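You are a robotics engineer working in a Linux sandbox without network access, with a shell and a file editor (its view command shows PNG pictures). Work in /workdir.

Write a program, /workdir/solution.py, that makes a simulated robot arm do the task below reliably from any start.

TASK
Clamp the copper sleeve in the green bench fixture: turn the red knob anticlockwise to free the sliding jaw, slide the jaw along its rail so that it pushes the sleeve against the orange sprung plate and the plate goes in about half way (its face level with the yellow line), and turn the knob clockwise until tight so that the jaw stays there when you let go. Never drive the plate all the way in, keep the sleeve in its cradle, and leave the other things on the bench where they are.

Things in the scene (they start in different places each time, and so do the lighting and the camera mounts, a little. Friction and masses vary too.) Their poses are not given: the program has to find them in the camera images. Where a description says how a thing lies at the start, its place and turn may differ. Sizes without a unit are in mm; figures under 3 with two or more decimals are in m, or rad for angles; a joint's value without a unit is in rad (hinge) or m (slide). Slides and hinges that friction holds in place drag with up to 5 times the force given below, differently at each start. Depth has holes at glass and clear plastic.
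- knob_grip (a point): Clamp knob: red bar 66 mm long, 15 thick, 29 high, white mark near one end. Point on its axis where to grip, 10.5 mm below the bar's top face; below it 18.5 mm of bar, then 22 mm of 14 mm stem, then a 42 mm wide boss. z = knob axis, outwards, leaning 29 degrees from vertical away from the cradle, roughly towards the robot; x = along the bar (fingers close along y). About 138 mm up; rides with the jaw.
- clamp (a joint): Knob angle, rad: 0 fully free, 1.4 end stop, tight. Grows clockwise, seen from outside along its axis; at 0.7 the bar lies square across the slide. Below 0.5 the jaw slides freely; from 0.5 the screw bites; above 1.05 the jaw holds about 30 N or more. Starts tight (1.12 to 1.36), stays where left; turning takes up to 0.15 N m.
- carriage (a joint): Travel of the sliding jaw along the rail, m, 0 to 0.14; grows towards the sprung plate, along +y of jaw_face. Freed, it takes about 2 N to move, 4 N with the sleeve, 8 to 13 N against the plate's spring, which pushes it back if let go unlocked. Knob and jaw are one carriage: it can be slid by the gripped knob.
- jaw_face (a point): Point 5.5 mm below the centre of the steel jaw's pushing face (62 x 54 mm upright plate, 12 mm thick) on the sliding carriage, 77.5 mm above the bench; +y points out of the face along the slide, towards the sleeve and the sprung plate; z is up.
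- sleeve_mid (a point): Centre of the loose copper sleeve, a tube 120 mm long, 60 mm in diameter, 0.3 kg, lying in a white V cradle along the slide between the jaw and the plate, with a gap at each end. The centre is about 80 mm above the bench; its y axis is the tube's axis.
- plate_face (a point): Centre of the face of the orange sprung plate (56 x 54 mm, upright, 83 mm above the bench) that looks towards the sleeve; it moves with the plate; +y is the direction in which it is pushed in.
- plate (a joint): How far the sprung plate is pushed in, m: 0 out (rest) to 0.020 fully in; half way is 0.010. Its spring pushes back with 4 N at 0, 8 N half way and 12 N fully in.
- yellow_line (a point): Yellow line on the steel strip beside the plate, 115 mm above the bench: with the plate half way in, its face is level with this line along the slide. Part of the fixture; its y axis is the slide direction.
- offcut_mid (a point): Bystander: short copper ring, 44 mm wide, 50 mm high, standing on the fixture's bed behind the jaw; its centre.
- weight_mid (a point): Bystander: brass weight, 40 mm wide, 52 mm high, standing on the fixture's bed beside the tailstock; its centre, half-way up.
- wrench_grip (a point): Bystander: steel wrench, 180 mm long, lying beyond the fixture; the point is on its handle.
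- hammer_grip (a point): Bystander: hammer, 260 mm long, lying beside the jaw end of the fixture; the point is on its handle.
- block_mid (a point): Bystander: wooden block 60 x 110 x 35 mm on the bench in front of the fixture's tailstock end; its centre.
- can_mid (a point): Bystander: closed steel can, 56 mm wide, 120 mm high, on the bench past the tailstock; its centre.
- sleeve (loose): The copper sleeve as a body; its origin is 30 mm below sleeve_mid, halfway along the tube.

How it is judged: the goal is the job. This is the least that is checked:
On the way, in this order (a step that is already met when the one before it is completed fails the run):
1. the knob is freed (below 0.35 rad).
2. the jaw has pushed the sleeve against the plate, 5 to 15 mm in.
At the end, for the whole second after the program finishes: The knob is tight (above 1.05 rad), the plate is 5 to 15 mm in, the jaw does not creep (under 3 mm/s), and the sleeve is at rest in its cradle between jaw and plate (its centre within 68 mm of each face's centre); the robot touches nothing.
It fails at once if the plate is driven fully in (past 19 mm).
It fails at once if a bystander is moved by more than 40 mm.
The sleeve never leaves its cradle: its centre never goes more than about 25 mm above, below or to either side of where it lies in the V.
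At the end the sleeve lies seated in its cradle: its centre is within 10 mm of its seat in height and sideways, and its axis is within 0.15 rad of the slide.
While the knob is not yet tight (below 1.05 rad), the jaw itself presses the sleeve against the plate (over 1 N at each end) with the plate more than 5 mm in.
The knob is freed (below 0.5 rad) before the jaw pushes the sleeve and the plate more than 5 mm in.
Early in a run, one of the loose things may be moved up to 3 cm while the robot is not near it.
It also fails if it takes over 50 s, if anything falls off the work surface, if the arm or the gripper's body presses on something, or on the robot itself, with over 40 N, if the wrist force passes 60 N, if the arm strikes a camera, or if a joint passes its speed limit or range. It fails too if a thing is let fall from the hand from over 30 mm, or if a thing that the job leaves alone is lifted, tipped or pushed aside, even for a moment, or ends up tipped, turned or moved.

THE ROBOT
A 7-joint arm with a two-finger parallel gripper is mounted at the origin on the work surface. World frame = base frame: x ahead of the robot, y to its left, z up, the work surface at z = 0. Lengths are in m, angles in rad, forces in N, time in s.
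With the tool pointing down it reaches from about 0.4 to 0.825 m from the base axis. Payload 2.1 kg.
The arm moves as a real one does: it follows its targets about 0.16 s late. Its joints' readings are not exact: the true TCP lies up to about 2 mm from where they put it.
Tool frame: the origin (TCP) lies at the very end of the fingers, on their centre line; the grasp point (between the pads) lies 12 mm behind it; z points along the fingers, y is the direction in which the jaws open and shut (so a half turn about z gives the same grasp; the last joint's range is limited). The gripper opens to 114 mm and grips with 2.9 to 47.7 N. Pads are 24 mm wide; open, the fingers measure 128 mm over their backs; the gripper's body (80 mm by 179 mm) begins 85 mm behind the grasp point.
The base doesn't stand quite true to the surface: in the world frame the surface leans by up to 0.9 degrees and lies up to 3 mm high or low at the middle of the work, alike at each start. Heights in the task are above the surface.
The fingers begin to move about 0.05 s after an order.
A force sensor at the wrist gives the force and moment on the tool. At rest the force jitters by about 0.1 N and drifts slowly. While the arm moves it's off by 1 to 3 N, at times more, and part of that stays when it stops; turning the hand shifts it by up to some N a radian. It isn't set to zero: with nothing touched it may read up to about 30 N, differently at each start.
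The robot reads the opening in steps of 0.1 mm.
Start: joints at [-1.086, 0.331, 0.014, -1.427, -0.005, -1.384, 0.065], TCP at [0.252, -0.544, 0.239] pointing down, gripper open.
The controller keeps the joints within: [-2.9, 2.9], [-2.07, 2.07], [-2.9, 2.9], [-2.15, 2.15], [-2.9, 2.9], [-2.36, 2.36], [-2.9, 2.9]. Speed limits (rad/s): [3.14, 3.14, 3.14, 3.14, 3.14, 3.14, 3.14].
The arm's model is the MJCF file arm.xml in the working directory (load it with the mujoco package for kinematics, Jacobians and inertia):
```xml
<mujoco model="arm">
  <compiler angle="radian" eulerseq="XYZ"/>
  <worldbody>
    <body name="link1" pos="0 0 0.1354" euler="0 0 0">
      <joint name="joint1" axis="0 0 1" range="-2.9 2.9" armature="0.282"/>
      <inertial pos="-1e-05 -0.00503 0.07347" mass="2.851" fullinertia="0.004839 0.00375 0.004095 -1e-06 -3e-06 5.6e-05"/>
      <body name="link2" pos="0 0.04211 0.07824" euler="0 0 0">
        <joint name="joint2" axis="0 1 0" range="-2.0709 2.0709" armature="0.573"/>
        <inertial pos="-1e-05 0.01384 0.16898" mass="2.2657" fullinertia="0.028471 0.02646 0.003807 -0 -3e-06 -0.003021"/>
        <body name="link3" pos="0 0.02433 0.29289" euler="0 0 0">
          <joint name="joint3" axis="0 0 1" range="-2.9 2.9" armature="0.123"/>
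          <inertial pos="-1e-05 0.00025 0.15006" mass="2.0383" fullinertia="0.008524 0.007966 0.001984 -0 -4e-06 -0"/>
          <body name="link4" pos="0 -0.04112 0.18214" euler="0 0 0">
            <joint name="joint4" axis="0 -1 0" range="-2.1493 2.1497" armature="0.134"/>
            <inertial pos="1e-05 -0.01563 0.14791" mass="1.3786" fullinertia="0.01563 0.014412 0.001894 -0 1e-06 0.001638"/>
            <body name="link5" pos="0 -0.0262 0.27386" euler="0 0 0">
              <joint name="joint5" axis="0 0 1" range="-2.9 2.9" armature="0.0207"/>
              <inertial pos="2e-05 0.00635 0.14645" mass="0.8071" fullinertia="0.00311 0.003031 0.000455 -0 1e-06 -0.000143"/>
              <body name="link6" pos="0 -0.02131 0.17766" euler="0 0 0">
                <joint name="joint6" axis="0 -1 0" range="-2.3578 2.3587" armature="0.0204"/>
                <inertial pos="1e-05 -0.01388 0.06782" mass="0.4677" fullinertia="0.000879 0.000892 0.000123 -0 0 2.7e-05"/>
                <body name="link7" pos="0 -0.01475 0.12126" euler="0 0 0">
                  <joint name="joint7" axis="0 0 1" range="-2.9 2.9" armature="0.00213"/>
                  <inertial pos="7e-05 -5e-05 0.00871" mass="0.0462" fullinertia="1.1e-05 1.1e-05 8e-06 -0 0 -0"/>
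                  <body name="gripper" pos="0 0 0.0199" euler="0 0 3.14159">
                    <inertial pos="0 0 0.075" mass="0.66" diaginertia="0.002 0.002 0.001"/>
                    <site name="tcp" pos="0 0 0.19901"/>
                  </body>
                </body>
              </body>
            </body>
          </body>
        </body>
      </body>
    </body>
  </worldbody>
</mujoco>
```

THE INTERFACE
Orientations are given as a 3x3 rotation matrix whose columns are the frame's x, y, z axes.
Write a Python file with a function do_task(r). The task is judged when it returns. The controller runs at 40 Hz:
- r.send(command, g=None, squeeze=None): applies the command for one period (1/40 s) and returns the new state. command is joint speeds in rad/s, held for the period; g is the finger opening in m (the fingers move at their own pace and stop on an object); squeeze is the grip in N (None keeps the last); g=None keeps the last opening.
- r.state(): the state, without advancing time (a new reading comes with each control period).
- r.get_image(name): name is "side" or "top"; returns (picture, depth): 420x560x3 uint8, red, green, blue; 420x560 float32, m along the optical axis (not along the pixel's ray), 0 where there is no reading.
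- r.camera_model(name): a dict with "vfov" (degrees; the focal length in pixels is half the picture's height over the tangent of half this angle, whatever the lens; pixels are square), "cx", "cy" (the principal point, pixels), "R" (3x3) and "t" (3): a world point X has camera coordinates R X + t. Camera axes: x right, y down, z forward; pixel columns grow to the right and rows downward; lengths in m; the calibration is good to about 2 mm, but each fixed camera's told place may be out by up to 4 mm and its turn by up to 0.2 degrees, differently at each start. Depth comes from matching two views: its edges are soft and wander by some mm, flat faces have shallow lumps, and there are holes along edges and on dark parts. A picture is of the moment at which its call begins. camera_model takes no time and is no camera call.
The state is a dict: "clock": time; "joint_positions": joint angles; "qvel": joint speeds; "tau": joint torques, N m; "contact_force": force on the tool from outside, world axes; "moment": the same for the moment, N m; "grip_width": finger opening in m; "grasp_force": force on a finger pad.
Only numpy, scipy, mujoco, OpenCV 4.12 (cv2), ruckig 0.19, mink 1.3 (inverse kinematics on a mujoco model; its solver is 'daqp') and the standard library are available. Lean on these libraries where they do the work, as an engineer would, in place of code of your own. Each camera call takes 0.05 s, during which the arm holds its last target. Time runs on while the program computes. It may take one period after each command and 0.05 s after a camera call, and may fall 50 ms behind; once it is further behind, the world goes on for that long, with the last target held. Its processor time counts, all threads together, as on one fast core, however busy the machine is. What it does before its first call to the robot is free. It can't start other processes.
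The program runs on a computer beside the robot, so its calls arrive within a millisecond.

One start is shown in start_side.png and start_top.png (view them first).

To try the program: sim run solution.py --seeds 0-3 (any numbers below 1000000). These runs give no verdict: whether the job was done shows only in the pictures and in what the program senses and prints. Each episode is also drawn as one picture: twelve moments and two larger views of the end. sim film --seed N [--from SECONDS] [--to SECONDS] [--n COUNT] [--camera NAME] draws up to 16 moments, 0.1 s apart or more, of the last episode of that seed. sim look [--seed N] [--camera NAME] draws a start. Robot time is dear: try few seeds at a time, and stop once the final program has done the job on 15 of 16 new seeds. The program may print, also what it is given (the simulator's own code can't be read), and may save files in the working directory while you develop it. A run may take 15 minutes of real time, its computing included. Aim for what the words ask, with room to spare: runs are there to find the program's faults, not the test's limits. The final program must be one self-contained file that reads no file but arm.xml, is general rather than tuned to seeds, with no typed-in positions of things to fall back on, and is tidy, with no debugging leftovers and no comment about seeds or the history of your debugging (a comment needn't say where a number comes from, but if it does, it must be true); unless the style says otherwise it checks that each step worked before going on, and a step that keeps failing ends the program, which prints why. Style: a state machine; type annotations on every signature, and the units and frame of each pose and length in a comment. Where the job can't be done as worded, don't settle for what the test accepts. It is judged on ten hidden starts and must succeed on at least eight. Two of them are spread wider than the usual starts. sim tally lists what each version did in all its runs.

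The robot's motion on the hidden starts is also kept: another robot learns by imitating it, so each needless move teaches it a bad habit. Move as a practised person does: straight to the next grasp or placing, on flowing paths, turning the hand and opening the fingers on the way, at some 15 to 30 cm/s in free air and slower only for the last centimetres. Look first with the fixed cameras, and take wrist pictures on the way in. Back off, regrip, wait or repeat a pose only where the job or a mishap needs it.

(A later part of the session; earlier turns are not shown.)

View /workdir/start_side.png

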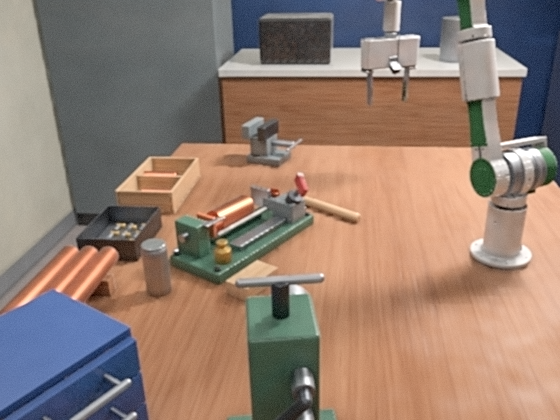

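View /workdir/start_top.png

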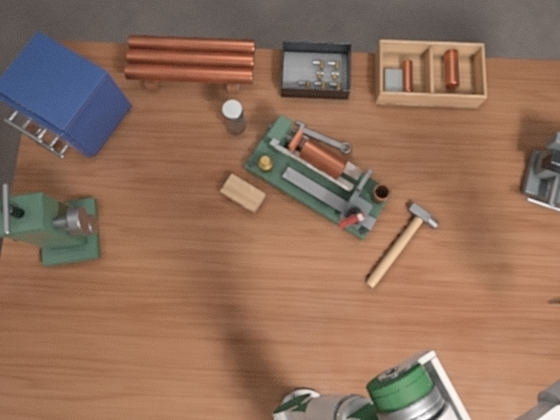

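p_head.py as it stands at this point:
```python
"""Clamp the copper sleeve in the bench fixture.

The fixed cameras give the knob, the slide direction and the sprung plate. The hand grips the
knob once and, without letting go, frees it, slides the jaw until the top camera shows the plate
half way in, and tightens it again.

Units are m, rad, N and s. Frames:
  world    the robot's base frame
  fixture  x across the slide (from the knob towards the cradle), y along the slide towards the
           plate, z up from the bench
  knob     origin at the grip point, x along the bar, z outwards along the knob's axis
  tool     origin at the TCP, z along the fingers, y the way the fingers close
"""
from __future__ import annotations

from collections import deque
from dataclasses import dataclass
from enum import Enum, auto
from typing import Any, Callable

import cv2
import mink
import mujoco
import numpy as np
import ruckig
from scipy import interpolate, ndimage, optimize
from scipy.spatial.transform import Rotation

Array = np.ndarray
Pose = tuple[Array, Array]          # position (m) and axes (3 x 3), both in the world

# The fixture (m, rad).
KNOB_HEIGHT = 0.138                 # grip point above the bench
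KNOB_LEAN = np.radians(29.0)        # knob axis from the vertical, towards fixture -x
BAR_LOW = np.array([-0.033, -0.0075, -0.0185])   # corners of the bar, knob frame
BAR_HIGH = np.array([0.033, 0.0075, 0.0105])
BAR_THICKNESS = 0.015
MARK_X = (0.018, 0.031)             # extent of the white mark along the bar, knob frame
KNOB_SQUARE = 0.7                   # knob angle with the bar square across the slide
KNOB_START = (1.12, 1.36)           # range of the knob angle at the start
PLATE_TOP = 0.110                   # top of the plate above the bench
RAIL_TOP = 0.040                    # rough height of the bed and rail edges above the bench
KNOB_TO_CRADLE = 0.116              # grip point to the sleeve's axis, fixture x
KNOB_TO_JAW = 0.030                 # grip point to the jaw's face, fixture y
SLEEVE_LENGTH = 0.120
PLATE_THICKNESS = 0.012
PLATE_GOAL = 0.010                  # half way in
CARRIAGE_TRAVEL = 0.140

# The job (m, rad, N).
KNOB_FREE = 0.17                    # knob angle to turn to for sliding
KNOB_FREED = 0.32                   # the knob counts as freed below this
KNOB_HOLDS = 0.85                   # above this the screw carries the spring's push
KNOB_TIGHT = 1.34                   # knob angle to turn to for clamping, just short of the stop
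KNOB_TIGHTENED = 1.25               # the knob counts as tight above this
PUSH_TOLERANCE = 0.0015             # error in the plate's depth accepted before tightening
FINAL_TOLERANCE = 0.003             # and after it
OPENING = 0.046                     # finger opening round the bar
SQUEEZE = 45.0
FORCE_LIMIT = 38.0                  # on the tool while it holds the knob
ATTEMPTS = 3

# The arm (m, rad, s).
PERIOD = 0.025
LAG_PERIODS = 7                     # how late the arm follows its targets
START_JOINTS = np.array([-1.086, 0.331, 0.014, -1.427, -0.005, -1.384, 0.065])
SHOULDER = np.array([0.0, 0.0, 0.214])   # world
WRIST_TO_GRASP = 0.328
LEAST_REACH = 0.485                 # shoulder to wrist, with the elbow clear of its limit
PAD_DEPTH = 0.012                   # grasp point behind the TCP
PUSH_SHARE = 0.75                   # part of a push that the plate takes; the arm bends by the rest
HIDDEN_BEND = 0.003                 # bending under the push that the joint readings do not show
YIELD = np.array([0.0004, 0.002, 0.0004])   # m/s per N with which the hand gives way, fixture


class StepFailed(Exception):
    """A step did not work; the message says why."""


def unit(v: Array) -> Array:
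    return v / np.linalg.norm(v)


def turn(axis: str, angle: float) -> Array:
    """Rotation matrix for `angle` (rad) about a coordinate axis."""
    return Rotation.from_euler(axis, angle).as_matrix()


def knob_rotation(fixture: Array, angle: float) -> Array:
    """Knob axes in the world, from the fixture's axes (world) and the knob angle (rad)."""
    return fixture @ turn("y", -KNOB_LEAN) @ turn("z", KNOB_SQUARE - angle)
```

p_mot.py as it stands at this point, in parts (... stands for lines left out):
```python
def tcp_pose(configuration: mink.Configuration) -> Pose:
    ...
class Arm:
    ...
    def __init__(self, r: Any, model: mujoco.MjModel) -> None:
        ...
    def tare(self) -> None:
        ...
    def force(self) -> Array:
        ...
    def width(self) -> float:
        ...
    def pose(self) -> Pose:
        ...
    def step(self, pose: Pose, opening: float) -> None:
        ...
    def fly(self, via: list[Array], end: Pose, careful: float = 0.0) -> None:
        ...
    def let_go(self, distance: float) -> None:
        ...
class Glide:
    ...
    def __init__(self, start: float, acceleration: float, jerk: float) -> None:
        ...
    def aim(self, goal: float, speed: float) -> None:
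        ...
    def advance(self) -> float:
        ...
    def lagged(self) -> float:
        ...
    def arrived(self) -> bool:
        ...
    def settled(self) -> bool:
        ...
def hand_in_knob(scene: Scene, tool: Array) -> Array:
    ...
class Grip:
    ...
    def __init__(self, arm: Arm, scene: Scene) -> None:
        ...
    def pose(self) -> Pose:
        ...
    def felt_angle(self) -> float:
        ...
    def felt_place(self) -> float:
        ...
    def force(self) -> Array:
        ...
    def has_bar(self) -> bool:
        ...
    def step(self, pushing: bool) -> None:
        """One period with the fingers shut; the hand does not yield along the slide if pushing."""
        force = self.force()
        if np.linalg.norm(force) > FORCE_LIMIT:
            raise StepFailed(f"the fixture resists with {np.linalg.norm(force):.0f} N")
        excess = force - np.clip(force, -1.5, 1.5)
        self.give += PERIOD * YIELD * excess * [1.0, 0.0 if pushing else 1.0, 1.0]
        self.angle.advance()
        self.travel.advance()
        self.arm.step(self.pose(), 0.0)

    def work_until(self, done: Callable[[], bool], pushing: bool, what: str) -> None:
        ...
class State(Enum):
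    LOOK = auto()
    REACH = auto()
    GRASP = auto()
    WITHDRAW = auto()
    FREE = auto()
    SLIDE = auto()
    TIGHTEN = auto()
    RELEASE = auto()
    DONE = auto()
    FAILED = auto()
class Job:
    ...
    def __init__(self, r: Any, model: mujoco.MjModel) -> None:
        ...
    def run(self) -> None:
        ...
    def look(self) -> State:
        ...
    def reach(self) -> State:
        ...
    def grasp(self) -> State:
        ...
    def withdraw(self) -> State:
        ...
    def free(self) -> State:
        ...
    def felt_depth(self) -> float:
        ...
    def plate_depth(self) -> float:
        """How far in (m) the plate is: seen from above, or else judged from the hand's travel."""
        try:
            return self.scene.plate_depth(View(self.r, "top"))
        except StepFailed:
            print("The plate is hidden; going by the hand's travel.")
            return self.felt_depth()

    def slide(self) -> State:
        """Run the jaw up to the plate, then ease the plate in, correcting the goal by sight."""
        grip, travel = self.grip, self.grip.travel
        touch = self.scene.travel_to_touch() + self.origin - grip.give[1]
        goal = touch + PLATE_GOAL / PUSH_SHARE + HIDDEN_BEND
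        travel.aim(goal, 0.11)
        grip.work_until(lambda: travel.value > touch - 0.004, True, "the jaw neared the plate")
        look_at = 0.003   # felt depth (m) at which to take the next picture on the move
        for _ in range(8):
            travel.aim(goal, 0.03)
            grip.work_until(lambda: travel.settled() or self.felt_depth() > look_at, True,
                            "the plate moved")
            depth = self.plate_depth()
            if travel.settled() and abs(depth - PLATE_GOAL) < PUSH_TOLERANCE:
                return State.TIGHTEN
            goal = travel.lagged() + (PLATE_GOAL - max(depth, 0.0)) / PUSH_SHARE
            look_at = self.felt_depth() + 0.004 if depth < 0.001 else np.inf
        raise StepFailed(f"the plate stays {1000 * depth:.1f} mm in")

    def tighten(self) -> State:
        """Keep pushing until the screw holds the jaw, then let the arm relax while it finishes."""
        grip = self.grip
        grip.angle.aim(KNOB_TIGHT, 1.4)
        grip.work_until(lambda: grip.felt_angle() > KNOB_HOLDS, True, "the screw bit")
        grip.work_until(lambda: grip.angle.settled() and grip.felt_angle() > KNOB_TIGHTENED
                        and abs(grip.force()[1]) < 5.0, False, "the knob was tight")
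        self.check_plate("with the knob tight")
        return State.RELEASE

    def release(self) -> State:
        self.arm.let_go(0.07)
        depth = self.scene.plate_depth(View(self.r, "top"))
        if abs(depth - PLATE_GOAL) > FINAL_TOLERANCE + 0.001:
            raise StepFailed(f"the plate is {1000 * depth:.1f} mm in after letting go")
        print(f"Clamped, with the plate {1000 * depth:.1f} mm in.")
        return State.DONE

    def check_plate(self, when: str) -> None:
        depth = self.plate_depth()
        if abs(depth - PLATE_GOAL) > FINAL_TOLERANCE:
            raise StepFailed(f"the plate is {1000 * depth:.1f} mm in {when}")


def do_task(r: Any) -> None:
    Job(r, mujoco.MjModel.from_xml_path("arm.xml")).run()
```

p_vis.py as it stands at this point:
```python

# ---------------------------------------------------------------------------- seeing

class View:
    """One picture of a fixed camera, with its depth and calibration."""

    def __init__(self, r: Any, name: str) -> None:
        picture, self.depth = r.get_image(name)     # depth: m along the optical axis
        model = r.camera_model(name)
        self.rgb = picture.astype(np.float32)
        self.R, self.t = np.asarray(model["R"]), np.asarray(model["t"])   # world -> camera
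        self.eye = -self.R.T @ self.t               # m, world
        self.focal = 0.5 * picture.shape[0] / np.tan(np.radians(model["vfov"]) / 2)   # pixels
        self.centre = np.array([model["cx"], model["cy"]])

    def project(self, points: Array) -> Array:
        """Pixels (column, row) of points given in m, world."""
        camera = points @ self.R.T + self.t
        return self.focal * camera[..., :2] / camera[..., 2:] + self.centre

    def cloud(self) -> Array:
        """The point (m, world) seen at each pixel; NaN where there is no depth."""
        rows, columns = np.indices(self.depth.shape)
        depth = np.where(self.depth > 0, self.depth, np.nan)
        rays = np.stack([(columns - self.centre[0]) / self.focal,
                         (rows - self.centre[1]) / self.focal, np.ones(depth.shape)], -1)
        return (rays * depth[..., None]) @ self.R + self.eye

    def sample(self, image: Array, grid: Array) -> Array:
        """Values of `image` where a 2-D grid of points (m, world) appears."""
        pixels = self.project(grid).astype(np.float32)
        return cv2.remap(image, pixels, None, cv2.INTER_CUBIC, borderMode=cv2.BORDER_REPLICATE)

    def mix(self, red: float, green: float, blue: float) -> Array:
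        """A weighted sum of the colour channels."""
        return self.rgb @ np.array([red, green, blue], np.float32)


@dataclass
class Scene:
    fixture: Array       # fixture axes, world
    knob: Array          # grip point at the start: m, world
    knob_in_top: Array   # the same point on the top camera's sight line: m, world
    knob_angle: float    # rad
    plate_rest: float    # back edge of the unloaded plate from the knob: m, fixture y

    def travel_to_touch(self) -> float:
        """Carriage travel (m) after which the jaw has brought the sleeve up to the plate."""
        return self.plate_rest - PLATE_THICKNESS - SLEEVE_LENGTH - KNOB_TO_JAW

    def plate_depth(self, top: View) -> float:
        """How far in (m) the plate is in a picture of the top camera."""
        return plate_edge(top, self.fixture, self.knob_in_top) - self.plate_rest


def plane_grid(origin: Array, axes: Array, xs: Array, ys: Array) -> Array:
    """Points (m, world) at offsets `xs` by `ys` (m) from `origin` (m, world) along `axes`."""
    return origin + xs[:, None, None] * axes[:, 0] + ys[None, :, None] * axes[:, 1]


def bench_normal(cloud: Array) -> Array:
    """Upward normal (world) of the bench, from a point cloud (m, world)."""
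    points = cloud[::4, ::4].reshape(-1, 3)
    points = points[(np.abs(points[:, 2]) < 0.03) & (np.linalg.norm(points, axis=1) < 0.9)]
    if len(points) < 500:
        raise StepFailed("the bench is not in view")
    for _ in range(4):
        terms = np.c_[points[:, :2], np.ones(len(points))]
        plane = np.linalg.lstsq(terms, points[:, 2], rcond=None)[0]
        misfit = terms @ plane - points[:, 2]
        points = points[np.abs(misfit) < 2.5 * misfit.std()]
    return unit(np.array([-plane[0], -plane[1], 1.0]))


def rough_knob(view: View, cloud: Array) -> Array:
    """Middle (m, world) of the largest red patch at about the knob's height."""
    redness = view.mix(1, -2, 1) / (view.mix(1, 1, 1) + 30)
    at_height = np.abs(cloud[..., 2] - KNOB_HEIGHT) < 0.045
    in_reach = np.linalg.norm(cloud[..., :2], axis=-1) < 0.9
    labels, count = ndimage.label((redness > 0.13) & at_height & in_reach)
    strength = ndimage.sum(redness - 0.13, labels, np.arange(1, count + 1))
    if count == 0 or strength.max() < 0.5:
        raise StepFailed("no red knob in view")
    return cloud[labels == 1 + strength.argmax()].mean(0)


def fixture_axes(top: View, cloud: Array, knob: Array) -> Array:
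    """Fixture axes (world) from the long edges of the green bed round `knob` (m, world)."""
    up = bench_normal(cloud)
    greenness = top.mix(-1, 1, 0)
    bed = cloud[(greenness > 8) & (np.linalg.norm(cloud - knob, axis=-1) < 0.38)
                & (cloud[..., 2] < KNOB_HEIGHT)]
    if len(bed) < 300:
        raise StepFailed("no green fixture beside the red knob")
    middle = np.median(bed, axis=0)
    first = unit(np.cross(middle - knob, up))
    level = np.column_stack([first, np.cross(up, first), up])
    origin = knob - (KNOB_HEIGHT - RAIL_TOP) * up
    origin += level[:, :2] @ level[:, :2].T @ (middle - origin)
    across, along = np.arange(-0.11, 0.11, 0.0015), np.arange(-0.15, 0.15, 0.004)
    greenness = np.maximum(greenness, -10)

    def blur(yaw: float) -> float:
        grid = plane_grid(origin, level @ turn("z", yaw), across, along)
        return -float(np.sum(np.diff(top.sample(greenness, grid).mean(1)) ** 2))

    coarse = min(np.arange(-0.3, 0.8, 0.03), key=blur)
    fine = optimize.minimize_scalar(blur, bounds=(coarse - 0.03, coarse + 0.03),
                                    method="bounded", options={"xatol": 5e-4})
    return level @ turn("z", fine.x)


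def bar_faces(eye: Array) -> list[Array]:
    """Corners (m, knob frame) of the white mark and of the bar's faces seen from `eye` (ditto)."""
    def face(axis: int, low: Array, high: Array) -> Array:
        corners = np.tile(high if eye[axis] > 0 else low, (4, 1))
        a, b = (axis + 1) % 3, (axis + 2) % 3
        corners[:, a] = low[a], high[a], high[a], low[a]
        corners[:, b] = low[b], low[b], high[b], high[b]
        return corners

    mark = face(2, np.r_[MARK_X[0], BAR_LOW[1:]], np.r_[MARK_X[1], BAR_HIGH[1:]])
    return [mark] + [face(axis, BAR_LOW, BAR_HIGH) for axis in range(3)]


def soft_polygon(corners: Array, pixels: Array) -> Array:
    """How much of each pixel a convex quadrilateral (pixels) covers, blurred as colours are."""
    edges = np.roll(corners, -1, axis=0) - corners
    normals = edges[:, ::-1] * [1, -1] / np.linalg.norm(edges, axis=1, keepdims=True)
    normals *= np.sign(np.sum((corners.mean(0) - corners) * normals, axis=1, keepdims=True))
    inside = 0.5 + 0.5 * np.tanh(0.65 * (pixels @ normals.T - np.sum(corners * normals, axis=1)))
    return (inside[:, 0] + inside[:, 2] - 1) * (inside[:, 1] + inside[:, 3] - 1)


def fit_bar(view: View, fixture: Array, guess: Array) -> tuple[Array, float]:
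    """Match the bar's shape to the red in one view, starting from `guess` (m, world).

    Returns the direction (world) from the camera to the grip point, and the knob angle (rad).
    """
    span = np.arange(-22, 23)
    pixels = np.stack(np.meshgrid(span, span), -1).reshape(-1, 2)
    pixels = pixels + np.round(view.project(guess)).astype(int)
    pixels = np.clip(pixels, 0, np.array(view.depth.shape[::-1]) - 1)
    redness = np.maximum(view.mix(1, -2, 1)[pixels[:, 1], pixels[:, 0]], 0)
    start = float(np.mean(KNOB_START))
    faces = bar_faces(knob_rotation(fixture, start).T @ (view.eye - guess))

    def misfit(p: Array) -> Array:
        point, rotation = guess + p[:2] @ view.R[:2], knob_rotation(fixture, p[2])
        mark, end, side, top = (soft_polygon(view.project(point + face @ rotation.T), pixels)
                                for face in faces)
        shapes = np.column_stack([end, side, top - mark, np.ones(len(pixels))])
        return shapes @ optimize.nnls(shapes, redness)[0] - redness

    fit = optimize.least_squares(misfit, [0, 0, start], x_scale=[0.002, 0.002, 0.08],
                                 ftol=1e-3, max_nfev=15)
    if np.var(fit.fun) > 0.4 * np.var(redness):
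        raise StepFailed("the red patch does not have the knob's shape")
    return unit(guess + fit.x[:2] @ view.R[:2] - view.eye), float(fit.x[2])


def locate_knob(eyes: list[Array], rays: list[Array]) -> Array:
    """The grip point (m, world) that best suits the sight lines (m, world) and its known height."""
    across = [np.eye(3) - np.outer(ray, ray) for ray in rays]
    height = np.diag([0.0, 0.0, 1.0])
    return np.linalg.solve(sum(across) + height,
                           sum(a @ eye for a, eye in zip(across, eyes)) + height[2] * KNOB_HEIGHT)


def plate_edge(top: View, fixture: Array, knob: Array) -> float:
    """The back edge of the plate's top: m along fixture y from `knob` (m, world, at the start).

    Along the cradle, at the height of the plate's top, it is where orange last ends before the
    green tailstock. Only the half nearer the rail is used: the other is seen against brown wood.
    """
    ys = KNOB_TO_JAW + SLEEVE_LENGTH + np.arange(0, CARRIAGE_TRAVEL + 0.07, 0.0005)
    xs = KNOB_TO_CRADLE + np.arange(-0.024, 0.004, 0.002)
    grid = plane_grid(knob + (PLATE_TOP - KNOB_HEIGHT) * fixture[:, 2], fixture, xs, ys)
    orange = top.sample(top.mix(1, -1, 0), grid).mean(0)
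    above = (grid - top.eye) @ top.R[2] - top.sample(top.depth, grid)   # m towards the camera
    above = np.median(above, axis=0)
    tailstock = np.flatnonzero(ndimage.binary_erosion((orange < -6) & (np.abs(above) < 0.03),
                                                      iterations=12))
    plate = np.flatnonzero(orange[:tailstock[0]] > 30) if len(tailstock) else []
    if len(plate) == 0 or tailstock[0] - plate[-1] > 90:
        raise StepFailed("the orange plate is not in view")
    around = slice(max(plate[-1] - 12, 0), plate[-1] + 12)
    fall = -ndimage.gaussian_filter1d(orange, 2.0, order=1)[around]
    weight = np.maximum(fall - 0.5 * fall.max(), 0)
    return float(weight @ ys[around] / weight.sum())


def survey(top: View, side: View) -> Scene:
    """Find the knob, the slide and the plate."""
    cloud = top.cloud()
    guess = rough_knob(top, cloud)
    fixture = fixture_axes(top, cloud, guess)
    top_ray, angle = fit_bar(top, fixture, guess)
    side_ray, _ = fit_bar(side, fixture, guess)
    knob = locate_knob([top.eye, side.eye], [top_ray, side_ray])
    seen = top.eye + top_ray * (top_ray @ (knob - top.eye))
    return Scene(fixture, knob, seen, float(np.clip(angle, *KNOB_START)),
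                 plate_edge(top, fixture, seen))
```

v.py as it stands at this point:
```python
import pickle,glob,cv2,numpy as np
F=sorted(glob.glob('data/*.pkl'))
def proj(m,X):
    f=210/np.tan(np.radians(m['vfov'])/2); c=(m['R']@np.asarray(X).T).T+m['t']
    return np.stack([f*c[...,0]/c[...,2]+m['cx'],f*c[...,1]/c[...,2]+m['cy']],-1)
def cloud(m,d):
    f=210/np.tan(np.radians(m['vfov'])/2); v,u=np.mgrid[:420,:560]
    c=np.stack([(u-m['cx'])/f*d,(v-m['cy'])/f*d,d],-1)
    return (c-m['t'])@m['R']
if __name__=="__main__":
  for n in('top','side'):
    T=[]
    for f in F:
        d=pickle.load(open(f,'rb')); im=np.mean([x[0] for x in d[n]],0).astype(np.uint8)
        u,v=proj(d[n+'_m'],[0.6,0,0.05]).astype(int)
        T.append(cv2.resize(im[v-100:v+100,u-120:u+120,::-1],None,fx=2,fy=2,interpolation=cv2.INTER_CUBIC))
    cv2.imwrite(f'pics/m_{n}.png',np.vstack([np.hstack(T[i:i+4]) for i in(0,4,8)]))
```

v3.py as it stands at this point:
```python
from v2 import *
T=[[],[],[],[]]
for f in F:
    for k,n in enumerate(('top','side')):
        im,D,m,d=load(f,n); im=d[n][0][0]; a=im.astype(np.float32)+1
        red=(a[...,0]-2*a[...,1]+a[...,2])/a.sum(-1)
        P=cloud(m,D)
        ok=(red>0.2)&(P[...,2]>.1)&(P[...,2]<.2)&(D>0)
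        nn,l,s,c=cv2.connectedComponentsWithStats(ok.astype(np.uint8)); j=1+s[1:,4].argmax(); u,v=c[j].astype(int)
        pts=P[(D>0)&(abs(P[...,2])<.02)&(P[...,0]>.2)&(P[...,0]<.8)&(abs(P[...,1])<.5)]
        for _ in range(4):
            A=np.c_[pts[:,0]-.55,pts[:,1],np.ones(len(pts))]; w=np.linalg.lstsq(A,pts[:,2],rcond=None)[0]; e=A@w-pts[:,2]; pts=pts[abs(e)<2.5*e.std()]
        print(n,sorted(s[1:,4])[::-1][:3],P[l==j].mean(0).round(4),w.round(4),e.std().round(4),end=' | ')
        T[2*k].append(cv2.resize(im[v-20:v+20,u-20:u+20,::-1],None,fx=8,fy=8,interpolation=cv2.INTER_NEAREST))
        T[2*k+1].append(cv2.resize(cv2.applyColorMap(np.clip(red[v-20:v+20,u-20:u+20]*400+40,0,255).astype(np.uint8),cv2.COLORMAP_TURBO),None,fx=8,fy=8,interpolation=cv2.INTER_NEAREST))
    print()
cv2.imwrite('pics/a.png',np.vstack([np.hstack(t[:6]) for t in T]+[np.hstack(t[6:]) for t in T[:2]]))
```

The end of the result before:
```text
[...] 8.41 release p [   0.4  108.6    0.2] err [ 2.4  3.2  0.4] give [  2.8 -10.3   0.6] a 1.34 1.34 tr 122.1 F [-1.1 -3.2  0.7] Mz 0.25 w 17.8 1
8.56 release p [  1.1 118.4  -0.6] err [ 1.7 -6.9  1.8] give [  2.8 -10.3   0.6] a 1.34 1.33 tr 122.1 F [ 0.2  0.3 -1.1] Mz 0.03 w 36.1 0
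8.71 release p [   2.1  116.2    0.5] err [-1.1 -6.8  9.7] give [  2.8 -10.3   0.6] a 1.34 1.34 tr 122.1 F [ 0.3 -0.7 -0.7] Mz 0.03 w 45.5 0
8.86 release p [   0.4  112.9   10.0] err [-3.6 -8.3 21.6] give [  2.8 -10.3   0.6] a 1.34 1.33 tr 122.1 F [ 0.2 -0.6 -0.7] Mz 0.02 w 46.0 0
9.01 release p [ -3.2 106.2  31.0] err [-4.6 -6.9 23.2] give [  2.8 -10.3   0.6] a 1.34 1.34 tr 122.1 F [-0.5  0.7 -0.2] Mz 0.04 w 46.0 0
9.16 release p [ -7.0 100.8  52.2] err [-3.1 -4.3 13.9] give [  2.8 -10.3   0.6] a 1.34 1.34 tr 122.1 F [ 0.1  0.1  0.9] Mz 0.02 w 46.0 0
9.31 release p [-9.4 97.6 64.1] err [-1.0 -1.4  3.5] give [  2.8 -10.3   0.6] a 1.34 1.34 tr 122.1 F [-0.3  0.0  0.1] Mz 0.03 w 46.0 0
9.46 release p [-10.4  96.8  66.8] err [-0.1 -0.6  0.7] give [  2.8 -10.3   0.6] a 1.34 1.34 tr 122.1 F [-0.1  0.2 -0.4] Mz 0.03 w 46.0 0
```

```bash
cd /workdir; python - <<'E'
def sub(f,*pairs):
    s=open(f).read()
    for a,b in pairs:
        assert a in s,a
        s=s.replace(a,b)
    open(f,'w').write(s)
sub('p_head.py',("OPENING = 0.046 ","OPENING = 0.052 "),
("PUSH_TOLERANCE =","PUSH_GOAL = PLATE_GOAL - 0.0015     # the plate creeps in a little more while the knob is turned\nPUSH_TOLERANCE ="),
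("# on the tool while it holds the knob","# on the tool while it pushes the jaw"),
("HIDDEN_BEND =","MOST_BEND = 0.020                   # allowance for the arm's bending until the plate is seen to move\nHIDDEN_BEND ="))
sub('p_mot.py',
("        if np.linalg.norm(force) > FORCE_LIMIT:","        if pushing and np.linalg.norm(force) > FORCE_LIMIT:"),
("goal = touch + PLATE_GOAL / PUSH_SHARE + HIDDEN_BEND","goal = touch + PUSH_GOAL + MOST_BEND"),
("touch - 0.004","touch - 0.012"),("look_at = 0.003 ","look_at = 0.002 "),("travel.aim(goal, 0.03)","travel.aim(goal, 0.027)"),
("abs(depth - PLATE_GOAL) < PUSH_TOL","abs(depth - PUSH_GOAL) < PUSH_TOL"),("(PLATE_GOAL - max","(PUSH_GOAL - max"),
("self.felt_depth() + 0.004","self.felt_depth() + 0.003"),
('''"the screw bit")
''','''"the screw bit")
        grip.travel.aim(grip.felt_place() - grip.give[1], 0.04)
'''),
('''        self.check_plate("with the knob tight")
''','''        depth = self.plate_depth()
        if abs(depth - PLATE_GOAL) > FINAL_TOLERANCE:
            raise StepFailed(f"the plate is {1000 * depth:.1f} mm in with the knob tight")
'''),
('''
    def check_plate(self, when: str) -> None:
        depth = self.plate_depth()
        if abs(depth - PLATE_GOAL) > FINAL_TOLERANCE:
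            raise StepFailed(f"the plate is {1000 * depth:.1f} mm in {when}")
''',''),
('''        try:
            return self.scene.plate_depth(View(self.r, "top"))
        except StepFailed:
            print("The plate is hidden; going by the hand's travel.")
            return self.felt_depth()
''','''        felt = max(self.felt_depth(), 0.0)
        seen = self.scene.plate_depth(View(self.r, "top"))
        if seen is None or abs(seen - felt) > 0.009:
            print("The plate is not in clear view; going by the hand's travel.")
            return felt
        return seen
'''),
('''        if abs(depth - PLATE_GOAL) > FINAL_TOLERANCE + 0.001:
            raise StepFailed(f"the plate is {1000 * depth:.1f} mm in after letting go")
        print(f"Clamped, with the plate {1000 * depth:.1f} mm in.")
''','''        if depth is None:
            print("Clamped, but the plate is not in view for a last check.")
        elif abs(depth - PLATE_GOAL) > FINAL_TOLERANCE + 0.001:
            raise StepFailed(f"the plate is {1000 * depth:.1f} mm in after letting go")
        else:
            print(f"Clamped, with the plate {1000 * depth:.1f} mm in.")
'''))
s=open('p_vis.py').read()
s=s[:s.index('def survey')]+'''def survey(top: View, side: View) -> Scene:
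    """Find the knob, the slide and the plate."""
    cloud = top.cloud()
    guess = rough_knob(top, cloud)
    fixture = fixture_axes(top, cloud, guess)
    top_ray, angle = fit_bar(top, fixture, guess)
    knob = locate_knob([top.eye], [top_ray])
    try:
        knob = locate_knob([top.eye, side.eye], [top_ray, fit_bar(side, fixture, knob)[0]])
    except StepFailed:
        print("The side camera does not show the knob clearly; using the top camera alone.")
    knob_in_top = top.eye + top_ray * (top_ray @ (knob - top.eye))
    plate = plate_edge(top, fixture, knob_in_top)
    if plate is None:
        raise StepFailed("the orange plate is not in view")
    return Scene(fixture, knob, knob_in_top, float(np.clip(angle, *KNOB_START)), plate)

'''
open('p_vis.py','w').write(s)
sub('p_vis.py',('''        raise StepFailed("the orange plate is not in view")
    around''','''        return None
    around'''),("knob: Array) -> float:","knob: Array) -> float | None:"),
("is seen against brown wood.\n","is seen against brown wood.\n    None if the plate is not in view.\n"),
('''-> float:
        """How far in (m) the plate is in a picture of the top camera."""
        return plate_edge(top, self.fixture, self.knob_in_top) - self.plate_rest''','''-> float | None:
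        """How far in (m) the plate is in a picture of the top camera; None if it is hidden."""
        edge = plate_edge(top, self.fixture, self.knob_in_top)
        return None if edge is None else edge - self.plate_rest'''))
E
cat > t2.py <<'E'
import pickle,glob,time,cv2,numpy as np,sys
exec(open('p_head.py').read().replace('from __future__ import annotations','')+open('p_vis.py').read())
np.set_printoptions(precision=1,suppress=True)
class Fk:
    def __init__(s,d,g): s.d=d;s.g=np.array(g)
    def get_image(s,n): a,b=s.d[n][0]; return np.clip(a*s.g,0,255).astype(np.uint8),b
    def camera_model(s,n): return s.d[n+'_m']
yaw=lambda s:np.degrees(np.arctan2(-s.fixture[0,1],s.fixture[1,1]))
for f in sorted(glob.glob('data/*.pkl')):
    d=pickle.load(open(f,'rb')); s0=None; out=[]
    for g in ([1,1,1],[.55]*3,[1.45]*3,[1.12,1,.88],[.88,1,1.12],[.7,.62,.55],[.95,1.08,.95]):
        try: s=survey(View(Fk(d,g),'top'),View(Fk(d,g),'side'))
        except StepFailed as e: out.append(str(e)); continue
        s0=s0 or s
        out.append('%.1f/%.1f/%.1f'%(np.linalg.norm(s.knob-s0.knob)*1e3,yaw(s)-yaw(s0),(s.plate_rest-s0.plate_rest)*1e3))
    print(out)
E
OMP_NUM_THREADS=1 OPENBLAS_NUM_THREADS=1 python t2.py
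```

```text
['0.0/0.0/0.0', '0.0/0.2/-1.8', '1.0/-0.1/2.3', '0.4/0.1/-0.6', '0.1/-0.0/-1.0', '0.2/0.1/-0.8', '1.1/-0.0/-1.8']
['0.0/0.0/0.0', '0.0/0.1/-1.0', '0.8/-0.1/2.4', '0.2/-0.1/0.4', '0.2/-0.3/-0.5', '0.2/-0.1/-0.1', '1.2/-0.1/-1.9']
['0.0/0.0/0.0', '0.1/0.1/-1.4', '0.9/-0.0/1.2', '0.3/-0.0/-0.5', '0.2/-0.1/-0.1', '0.2/0.0/-0.7', '1.3/-0.1/-1.4']
['0.0/0.0/0.0', '0.0/0.4/-2.3', '0.9/-0.3/1.2', '0.2/-0.3/0.5', '0.1/-0.4/-0.6', 'no green fixture beside the red knob', '2.0/-0.4/-1.5']
['0.0/0.0/0.0', '0.0/0.4/-3.9', '0.8/-0.1/1.4', '0.2/-0.0/-0.4', '0.2/-0.2/-2.1', 'no green fixture beside the red knob', '1.6/-0.2/-3.1']
['0.0/0.0/0.0', '0.1/0.2/-2.3', '4.0/-0.1/-3.6', '0.3/-0.2/-0.1', '0.3/-0.4/0.4', '0.1/-0.1/-0.4', 'no red knob in view']
['0.0/0.0/0.0', 'the orange plate is not in view', '0.6/-0.1/-0.6', '0.2/0.1/-0.7', 'the orange plate is not in view', 'no green fixture beside the red knob', 'no red knob in view']
['0.0/0.0/0.0', '0.0/0.1/-2.2', '1.7/0.0/1.6', 'the orange plate is not in view', '0.1/-0.3/-2.1', 'no green fixture beside the red knob', '1.6/-0.3/-3.0']
['0.0/0.0/0.0', '0.1/0.2/-1.5', '0.7/0.0/1.5', '0.3/0.1/-0.4', '0.3/-0.2/-0.5', '0.2/0.0/-0.4', '1.0/-0.2/-1.3']
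['0.0/0.0/0.0', 'the orange plate is not in view', '6.2/-0.0/-5.0', '0.2/0.1/-1.1', 'the orange plate is not in view', '0.2/0.2/-1.1', '5.4/-0.3/-5.4']
['0.0/0.0/0.0', '0.1/0.3/-2.7', '1.0/-0.1/0.5', '0.2/0.3/-1.1', '0.2/0.0/-1.1', 'no green fixture beside the red knob', '1.6/-0.0/-1.7']
['0.0/0.0/0.0', 'the orange plate is not in view', '1.0/-0.2/-0.6', '0.5/-0.2/-0.4', '0.4/-0.4/-0.4', 'no green fixture beside the red knob', '1.8/-0.4/-2.2']
```

```bash
cd /workdir; cat > t3.py <<'E'
import pickle,glob,time,cv2,numpy as np,sys
exec(open('p_head.py').read().replace('from __future__ import annotations','')+open('p_vis.py').read())
np.set_printoptions(precision=0,suppress=True,linewidth=250)
class Fk:
    def __init__(s,x,m): s.x=x;s.m=m
    def get_image(s,n): return s.x
    def camera_model(s,n): return s.m
for f in sorted(glob.glob('data/*.pkl')):
    d=pickle.load(open(f,'rb')); top=View(Fk(d['top'][0],d['top_m']),'top'); s=survey(top,View(Fk(d['side'][0],d['side_m']),'side'))
    ys=s.plate_rest+np.arange(-.016,.06,.002); g=plane_grid(s.knob_in_top-.028*s.fixture[:,2],s.fixture,KNOB_TO_CRADLE+np.arange(-.024,.004,.002),ys)
    c=top.sample(top.rgb,g).mean(0); print(np.median(top.rgb.reshape(-1,3),0),np.median(d['side'][0][0].reshape(-1,3),0),'plate',c[5],'tail',c[30],(c[:,0]-c[:,1]).astype(int))
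T=[]
for f in sorted(glob.glob('logs/*.pkl')):
    d=pickle.load(open(f,'rb')); s=Scene(**d['scene']); ims=[x for t,n,x in d['ims'] if n=='top']; row=[]
    for x in (ims[0],ims[-4],ims[-3],ims[-1]):
        top=View(Fk(x,d['m']['top']),'top')
        g=plane_grid(s.knob_in_top-.028*s.fixture[:,2],s.fixture,np.arange(.16,.05,-.0003),s.plate_rest+np.arange(.08,-.06,-.0003))
        row.append(np.clip(top.sample(top.rgb,g),0,255).astype(np.uint8)[...,::-1])
    T.append(np.hstack(row))
cv2.imwrite('pics/a.png',np.vstack(T))
E
python t3.py
```

View /workdir/pics/a.png

```text
[148. 111.  91.] [157. 135. 114.] plate [209. 148. 119.] tail [107. 141. 119.] [ 30  41  51  59  62  60  54  43  32  20  10   3   0  -3  -4  -5  -7  -9 -11 -15 -19 -24 -27 -30 -32 -33 -33 -33 -34 -34 -34 -35 -35 -35 -35 -34 -32 -30]
[150. 113.  91.] [147. 125. 105.] plate [218. 154. 120.] tail [ 97. 128. 108.] [ 46  53  60  65  66  63  57  47  36  25  16   9   5   2   2   1   0  -2  -5  -9 -14 -18 -23 -26 -28 -30 -30 -31 -31 -31 -31 -31 -31 -31 -31 -30 -29 -27]
[132. 105.  87.] [154. 134. 116.] plate [200. 138. 114.] tail [ 98. 133. 113.] [ 32  43  53  60  63  61  55  45  33  22  12   5   1  -1  -3  -4  -6  -8 -11 -15 -20 -24 -28 -30 -32 -33 -34 -34 -34 -34 -34 -34 -34 -34 -34 -33 -32 -29]
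[144. 114.  93.] [141. 126. 106.] plate [218. 160. 132.] tail [126. 154. 137.] [ 24  35  45  54  58  57  52  43  32  21  13   7   3   1   0   0  -1  -3  -6 -10 -14 -18 -22 -24 -25 -26 -27 -27 -27 -27 -27 -28 -28 -28 -27 -27 -26 -24]
[142. 109.  86.] [162. 135. 106.] plate [202. 148. 120.] tail [100. 126. 110.] [ 28  37  46  52  55  54  49  41  31  22  14   9   5   3   2   0   0  -2  -5  -8 -12 -16 -19 -21 -23 -24 -24 -25 -25 -25 -25 -25 -25 -25 -25 -24 -22 -20]
[145. 109.  87.] [143. 117. 103.] plate [185. 127. 104.] tail [ 94. 123. 104.] [ 29  39  48  55  59  57  52  42  31  20  11   5   1   0  -1  -2  -3  -4  -7 -10 -15 -18 -22 -24 -26 -27 -27 -28 -28 -28 -28 -28 -28 -28 -28 -27 -26 -24]
[138. 104.  80.] [142. 117. 100.] plate [182. 134. 108.] tail [ 94. 118. 101.] [ 17  26  35  43  48  48  43  35  26  17  10   5   1   0   0   0   0  -1  -3  -6 -10 -13 -17 -20 -21 -22 -23 -23 -23 -23 -24 -24 -24 -24 -23 -23 -21 -19]
[142. 113.  93.] [145. 128. 107.] plate [225. 169. 142.] tail [138. 156. 145.] [ 33  40  48  55  58  56  50  41  30  20  11   5   1   0  -1  -2  -4  -5  -7  -9 -11 -14 -16 -17 -17 -17 -17 -17 -17 -17 -17 -17 -17 -17 -17 -17 -16 -15]
[145. 110.  90.] [134. 115.  98.] plate [213. 151. 121.] tail [100. 132. 113.] [ 48  53  58  63  64  62  55  45  33  22  12   5   1  -1  -2  -3  -4  -5  -7 -11 -15 -19 -23 -26 -28 -30 -30 -31 -31 -31 -31 -31 -32 -32 -31 -30 -29 -27]
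[135. 103.  84.] [142. 115. 110.] plate [175. 126. 100.] tail [73. 97. 83.] [ 18  27  37  45  49  49  43  35  25  15   6   1  -1  -3  -4  -5  -5  -7  -9 -11 -14 -16 -19 -21 -22 -23 -23 -23 -24 -24 -24 -24 -24 -24 -24 -23 -22 -20]
[137. 102.  83.] [148. 122. 107.] plate [185. 130. 107.] tail [ 95. 119. 102.] [ 25  34  43  51  55  54  49  40  30  20  12   7   3   2   1   1   1   0  -1  -4  -8 -12 -16 -18 -20 -22 -22 -23 -23 -23 -23 -23 -23 -23 -23 -22 -21 -20]
[152. 113.  89.] [161. 130. 116.] plate [177. 124. 101.] tail [ 83. 105.  92.] [ 26  36  45  51  54  53  47  39  28  18  10   4   0  -1  -2  -2  -3  -4  -6  -9 -12 -14 -17 -19 -20 -21 -21 -21 -22 -22 -22 -22 -23 -23 -22 -21 -20 -18]
```

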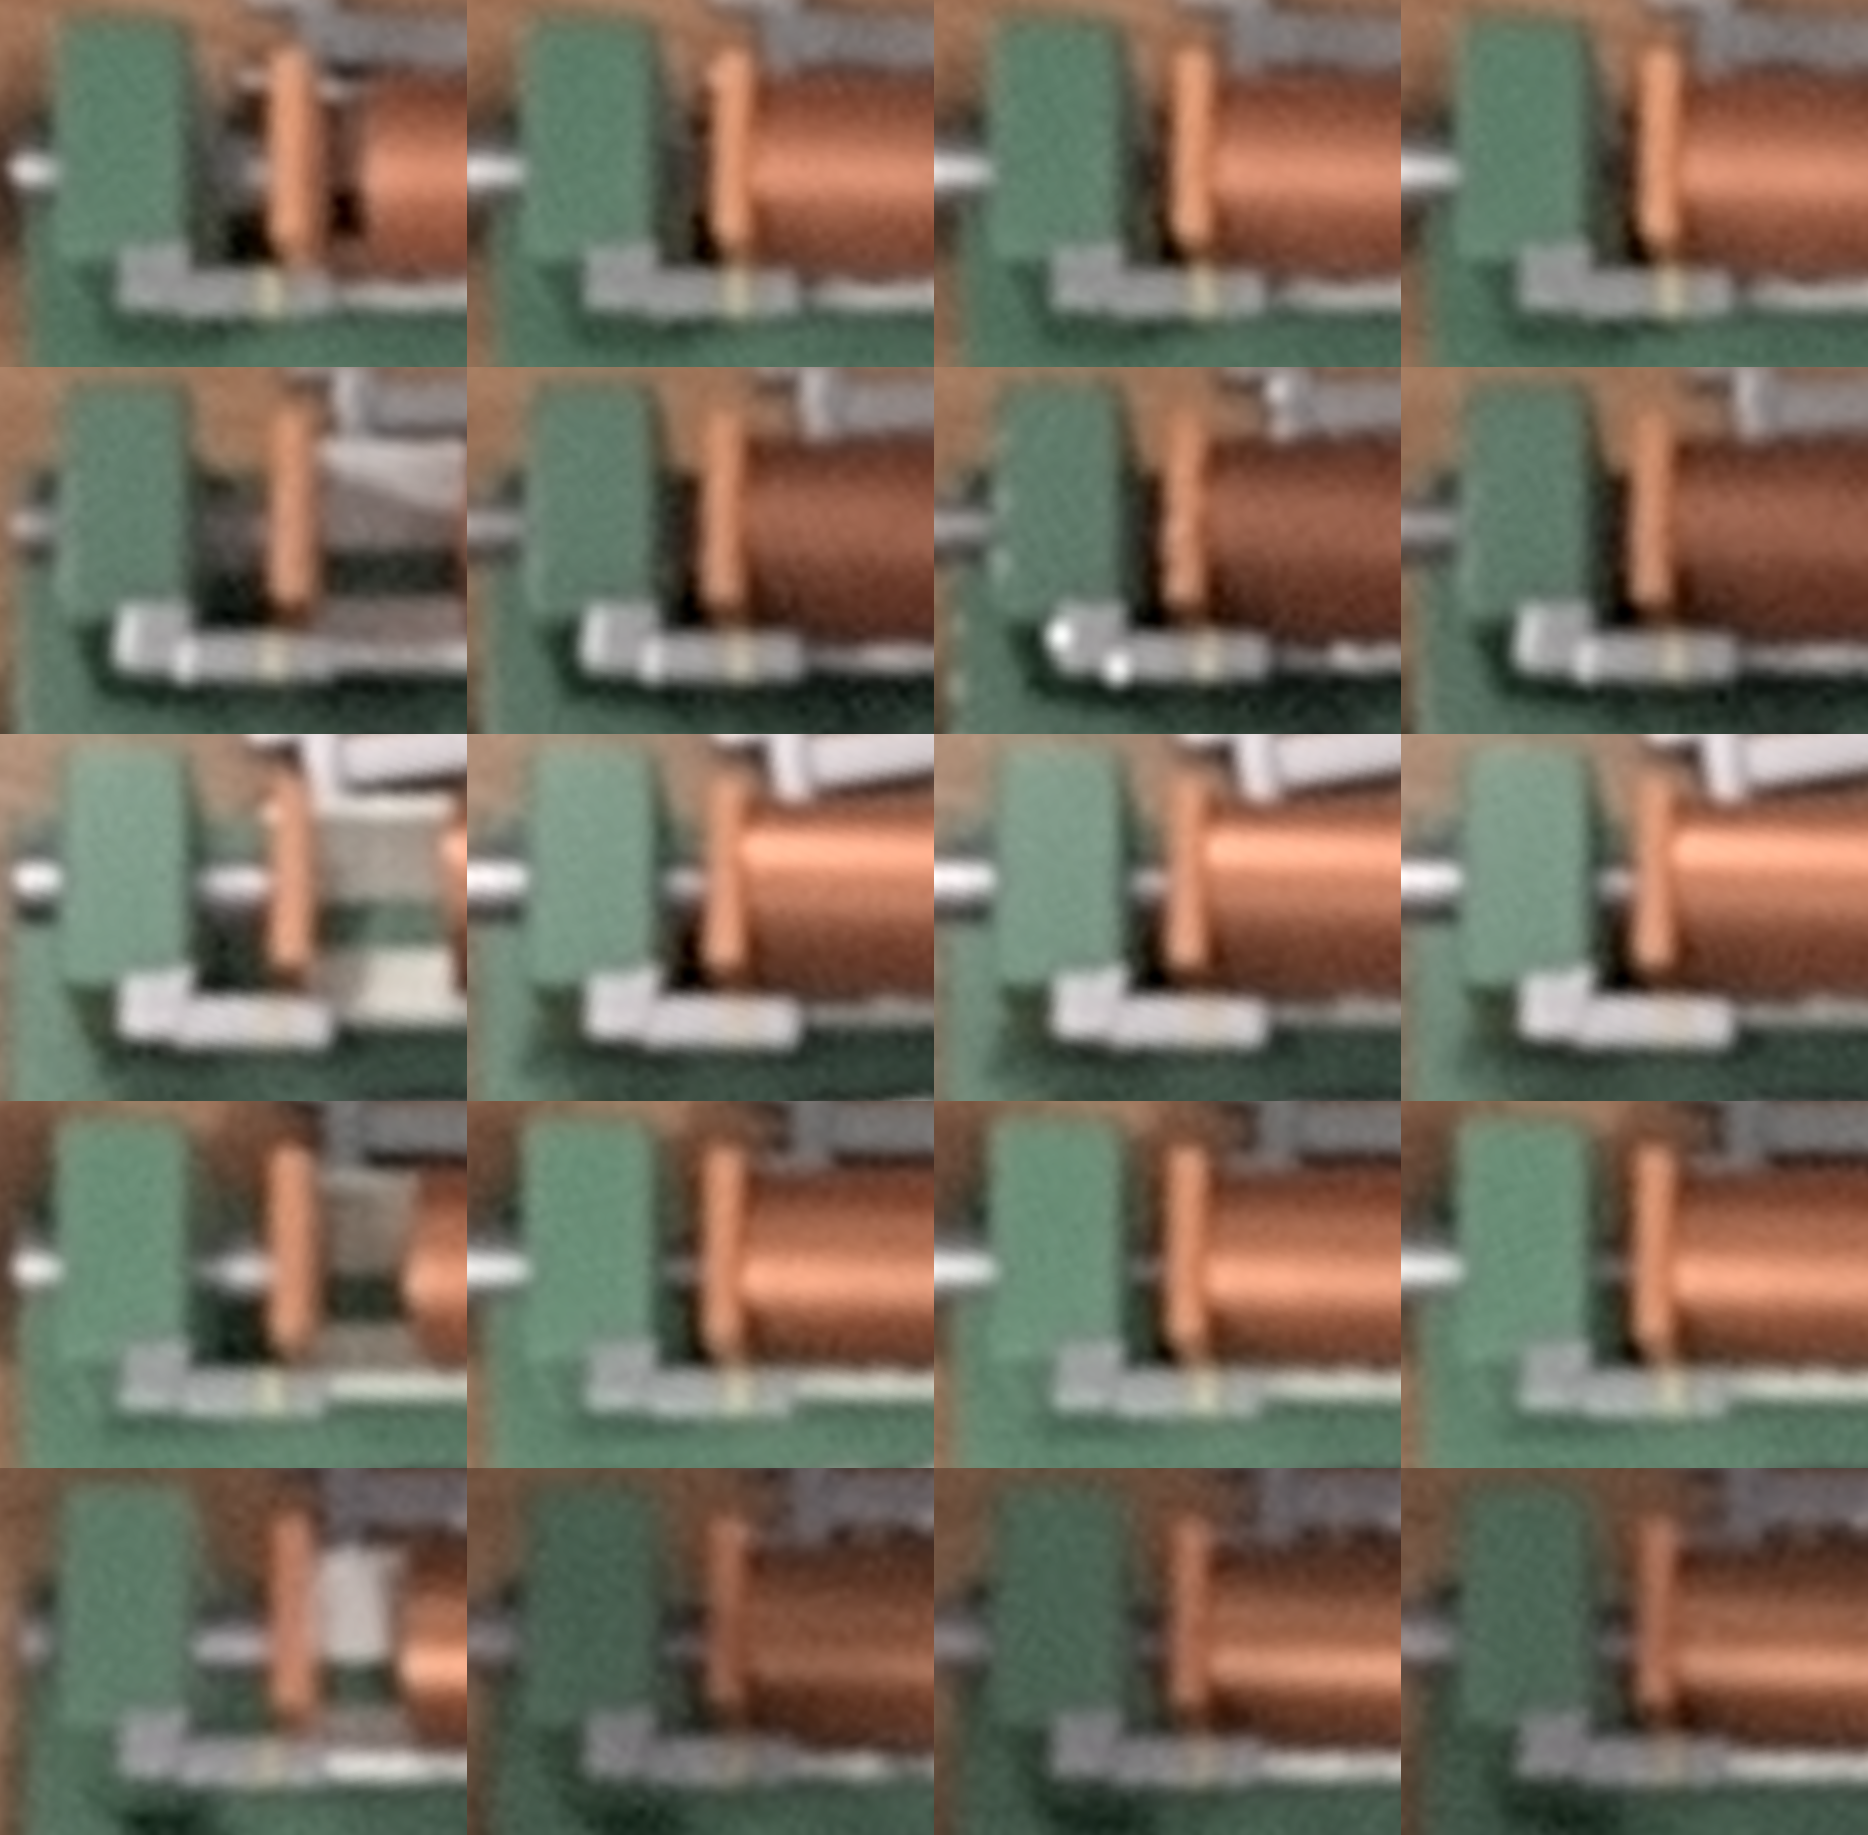

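```bash
cd /workdir; python - <<'E'
s=open('p_vis.py').read()
a=s.index('    ys = KNOB_TO_JAW'); b=s.index('def survey')
s=s[:a]+'''    ys = KNOB_TO_JAW + SLEEVE_LENGTH + np.arange(-0.03, CARRIAGE_TRAVEL + 0.07, 0.0005)
    xs = KNOB_TO_CRADLE + np.arange(-0.023, -0.006, 0.002)
    grid = plane_grid(knob + (PLATE_TOP - KNOB_HEIGHT) * fixture[:, 2], fixture, xs, ys)
    red, green, _ = top.sample(top.rgb, grid).mean(0).T
    orange = red - green
    above = np.median((grid - top.eye) @ top.R[2] - top.sample(top.depth, grid), axis=0)   # m
    green_and_high = (red < 0.97 * green) & (np.abs(above) < 0.025) & (green > 0.4 * green.max())
    tailstock = np.flatnonzero(ndimage.binary_erosion(green_and_high, iterations=20))
    if len(tailstock) == 0 or tailstock[0] < 100:
        return None
    end = tailstock[0]
    before = orange[end - 100:end]
    if before.max() - orange[end] < 0.2 * green[end]:
        return None
    rough = end - 100 + np.flatnonzero(before > 0.6 * before.max() + 0.4 * orange[end])[-1]
    # Colour is blurred, so the exact edge is taken from the fall in brightness.
    around = slice(max(rough - 14, 0), rough + 14)
    fall = -ndimage.gaussian_filter1d(red, 2.0, order=1)[around]
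    weight = np.maximum(fall - 0.5 * fall.max(), 0)
    return float(weight @ ys[around] / weight.sum()) if fall.max() > 0 else None


'''+s[b:]
a=s.index('def rough_knob'); b=s.index('def fixture_axes')
s=s[:a]+'''def rough_knob(view: View, cloud: Array) -> Array:
    """Middle (m, world) of the reddest patch at about the knob's height."""
    # The mix is near zero for copper and wood, which have less blue than green.
    redness = cv2.GaussianBlur(view.mix(1, -3, 2) / (view.mix(1, 1, 1) + 60), (0, 0), 1.5)
    at_height = np.abs(cloud[..., 2] - KNOB_HEIGHT) < 0.04
    in_reach = np.linalg.norm(cloud[..., :2], axis=-1) < 0.9
    redness = np.where(at_height & in_reach, redness, 0)
    peak = np.unravel_index(redness.argmax(), redness.shape)
    if redness[peak] < 0.05:
        raise StepFailed("no red knob in view")
    near = np.linalg.norm(cloud - cloud[peak], axis=-1) < 0.06
    global DBG; DBG=redness[peak],redness[np.linalg.norm(cloud - cloud[peak], axis=-1) > 0.06].max()
    return cloud[near & (redness > 0.5 * redness[peak])].mean(0)


'''+s[b:]
s=s.replace("(greenness > 8)","(greenness > 4)").replace("Only the half nearer the rail is used: the other is seen against brown wood.","Only the end nearer the rail is used, which is seen against the dark bed.")
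s=s.replace("    coarse = min(np.arange(-0.3, 0.8, 0.03), key=blur)\n","    coarse = min(np.arange(-0.3, 0.8, 0.03), key=blur)\n    global CO; CO=coarse\n")
open('p_vis.py','w').write(s)
E
sed -i "s/        s0=s0 or s/        if s0 is None: out.append('%.2f %.2f co %.2f pl %.1f'%(*DBG,CO,s.plate_rest*1e3))\n        s0=s0 or s/" t2.py
OMP_NUM_THREADS=1 OPENBLAS_NUM_THREADS=1 python t2.py
cat > t4.py <<'E'
import pickle,glob,time,cv2,numpy as np,sys
exec(open('p_head.py').read().replace('from __future__ import annotations','')+open('p_vis.py').read())
class Fk:
    def __init__(s,x,m): s.x=x;s.m=m
    def get_image(s,n): return s.x
    def camera_model(s,n): return s.m
for f in sorted(glob.glob('logs/*.pkl')):
    d=pickle.load(open(f,'rb')); s=Scene(**d['scene']); ims=[x for t,n,x in d['ims'] if n=='top']
    e=[plate_edge(View(Fk(x,d['m']['top']),'top'),s.fixture,s.knob_in_top) for x in ims]
    print(f,['%.1f'%((x-e[0])*1e3) if x else x for x in e[1:]],'%.1f'%((e[0]-s.plate_rest)*1e3))
E
python t4.py
```

```text
['0.20 0.04 co 0.33 pl 246.2', '0.0/0.0/0.0', '0.0/0.1/-0.1', '1.0/-0.0/1.5', '0.4/0.1/-0.3', '0.1/-0.0/0.1', '0.2/0.2/-0.5', '1.1/0.0/-1.1']
['0.22 0.06 co 0.33 pl 227.9', '0.0/0.0/0.0', '0.0/0.0/-0.1', '0.8/-0.1/0.9', '0.2/-0.1/-0.1', '0.2/-0.2/0.5', '0.1/-0.2/0.3', '1.2/-0.3/-0.7']
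['0.21 0.07 co 0.33 pl 257.2', '0.0/0.0/0.0', '0.1/0.0/-0.2', '0.9/-0.1/0.7', '0.3/-0.0/-0.1', '0.2/-0.0/0.2', '0.2/-0.0/-0.1', '1.3/-0.1/-1.1']
['0.24 0.07 co 0.27 pl 255.5', '0.0/0.0/0.0', '0.0/0.3/-0.5', '0.9/-0.2/0.9', '0.2/-0.3/0.4', '0.1/-0.3/0.6', '0.1/-0.2/0.5', '2.0/-0.3/-1.3']
['0.20 0.07 co 0.36 pl 237.2', '0.0/0.0/0.0', '0.0/0.3/-0.6', '0.8/-0.1/0.4', '0.2/-0.0/-0.1', '0.2/-0.2/0.4', '0.2/0.2/-0.4', '1.6/-0.2/-1.4']
['0.15 0.02 co 0.30 pl 230.3', '0.0/0.0/0.0', '0.1/0.1/-0.2', '4.0/-0.1/-3.8', '0.4/-0.2/-0.1', '0.3/-0.5/1.0', '0.1/-0.3/0.4', '3.2/-0.5/-3.3']
['0.18 0.04 co 0.36 pl 218.9', '0.0/0.0/0.0', '0.0/0.1/-0.2', '0.6/-0.1/0.5', '0.2/0.1/-0.2', '0.2/-0.1/0.2', '0.2/0.4/-0.6', '1.7/-0.2/-1.8']
['0.24 0.06 co 0.33 pl 247.6', '0.0/0.0/0.0', '0.0/0.2/-0.3', '1.7/-0.0/0.7', 'the orange plate is not in view', '0.1/-0.4/0.6', 'the orange plate is not in view', '1.6/-0.4/-1.1']
['0.18 0.05 co 0.36 pl 232.6', '0.0/0.0/0.0', '0.1/0.1/-0.2', '0.7/-0.0/0.6', '0.3/0.0/-0.4', '0.3/-0.3/0.9', '0.2/0.0/-0.2', '1.0/-0.3/-0.4']
['0.18 0.06 co 0.33 pl 223.4', '0.0/0.0/0.0', '0.1/0.1/-0.3', '6.2/-0.0/-5.2', '0.2/0.1/-0.3', '0.2/-0.3/0.5', '0.2/0.2/-0.2', '5.4/-0.3/-4.0']
['0.19 0.04 co 0.33 pl 225.0', '0.0/0.0/0.0', '0.0/0.1/-0.2', '0.9/-0.1/0.2', '0.2/0.1/-0.4', '0.2/-0.0/0.2', '0.3/0.2/-0.4', '1.6/0.0/-1.6']
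['0.18 0.04 co 0.33 pl 251.8', '0.0/0.0/0.0', '0.1/0.2/-0.3', '1.1/-0.1/-0.8', '0.5/-0.2/-0.2', '0.4/-0.4/1.0', '0.3/-0.2/0.2', '1.9/-0.4/-1.6']
logs/217775440.pkl ['0.2', '3.5', '7.3', '9.3', '9.2', '9.3'] -0.9
logs/218042088.pkl ['1.7', '10.5', '12.0', '12.1', '12.0'] -0.9
logs/218043533.pkl ['1.8', '10.1', '11.4', '11.5', '11.4'] -1.2
logs/218043566.pkl ['6.4', '10.2', '11.0', '11.0', '11.0'] -1.0
logs/218044437.pkl ['3.1', '9.8', '10.7', '10.8', '10.9'] -2.0
```

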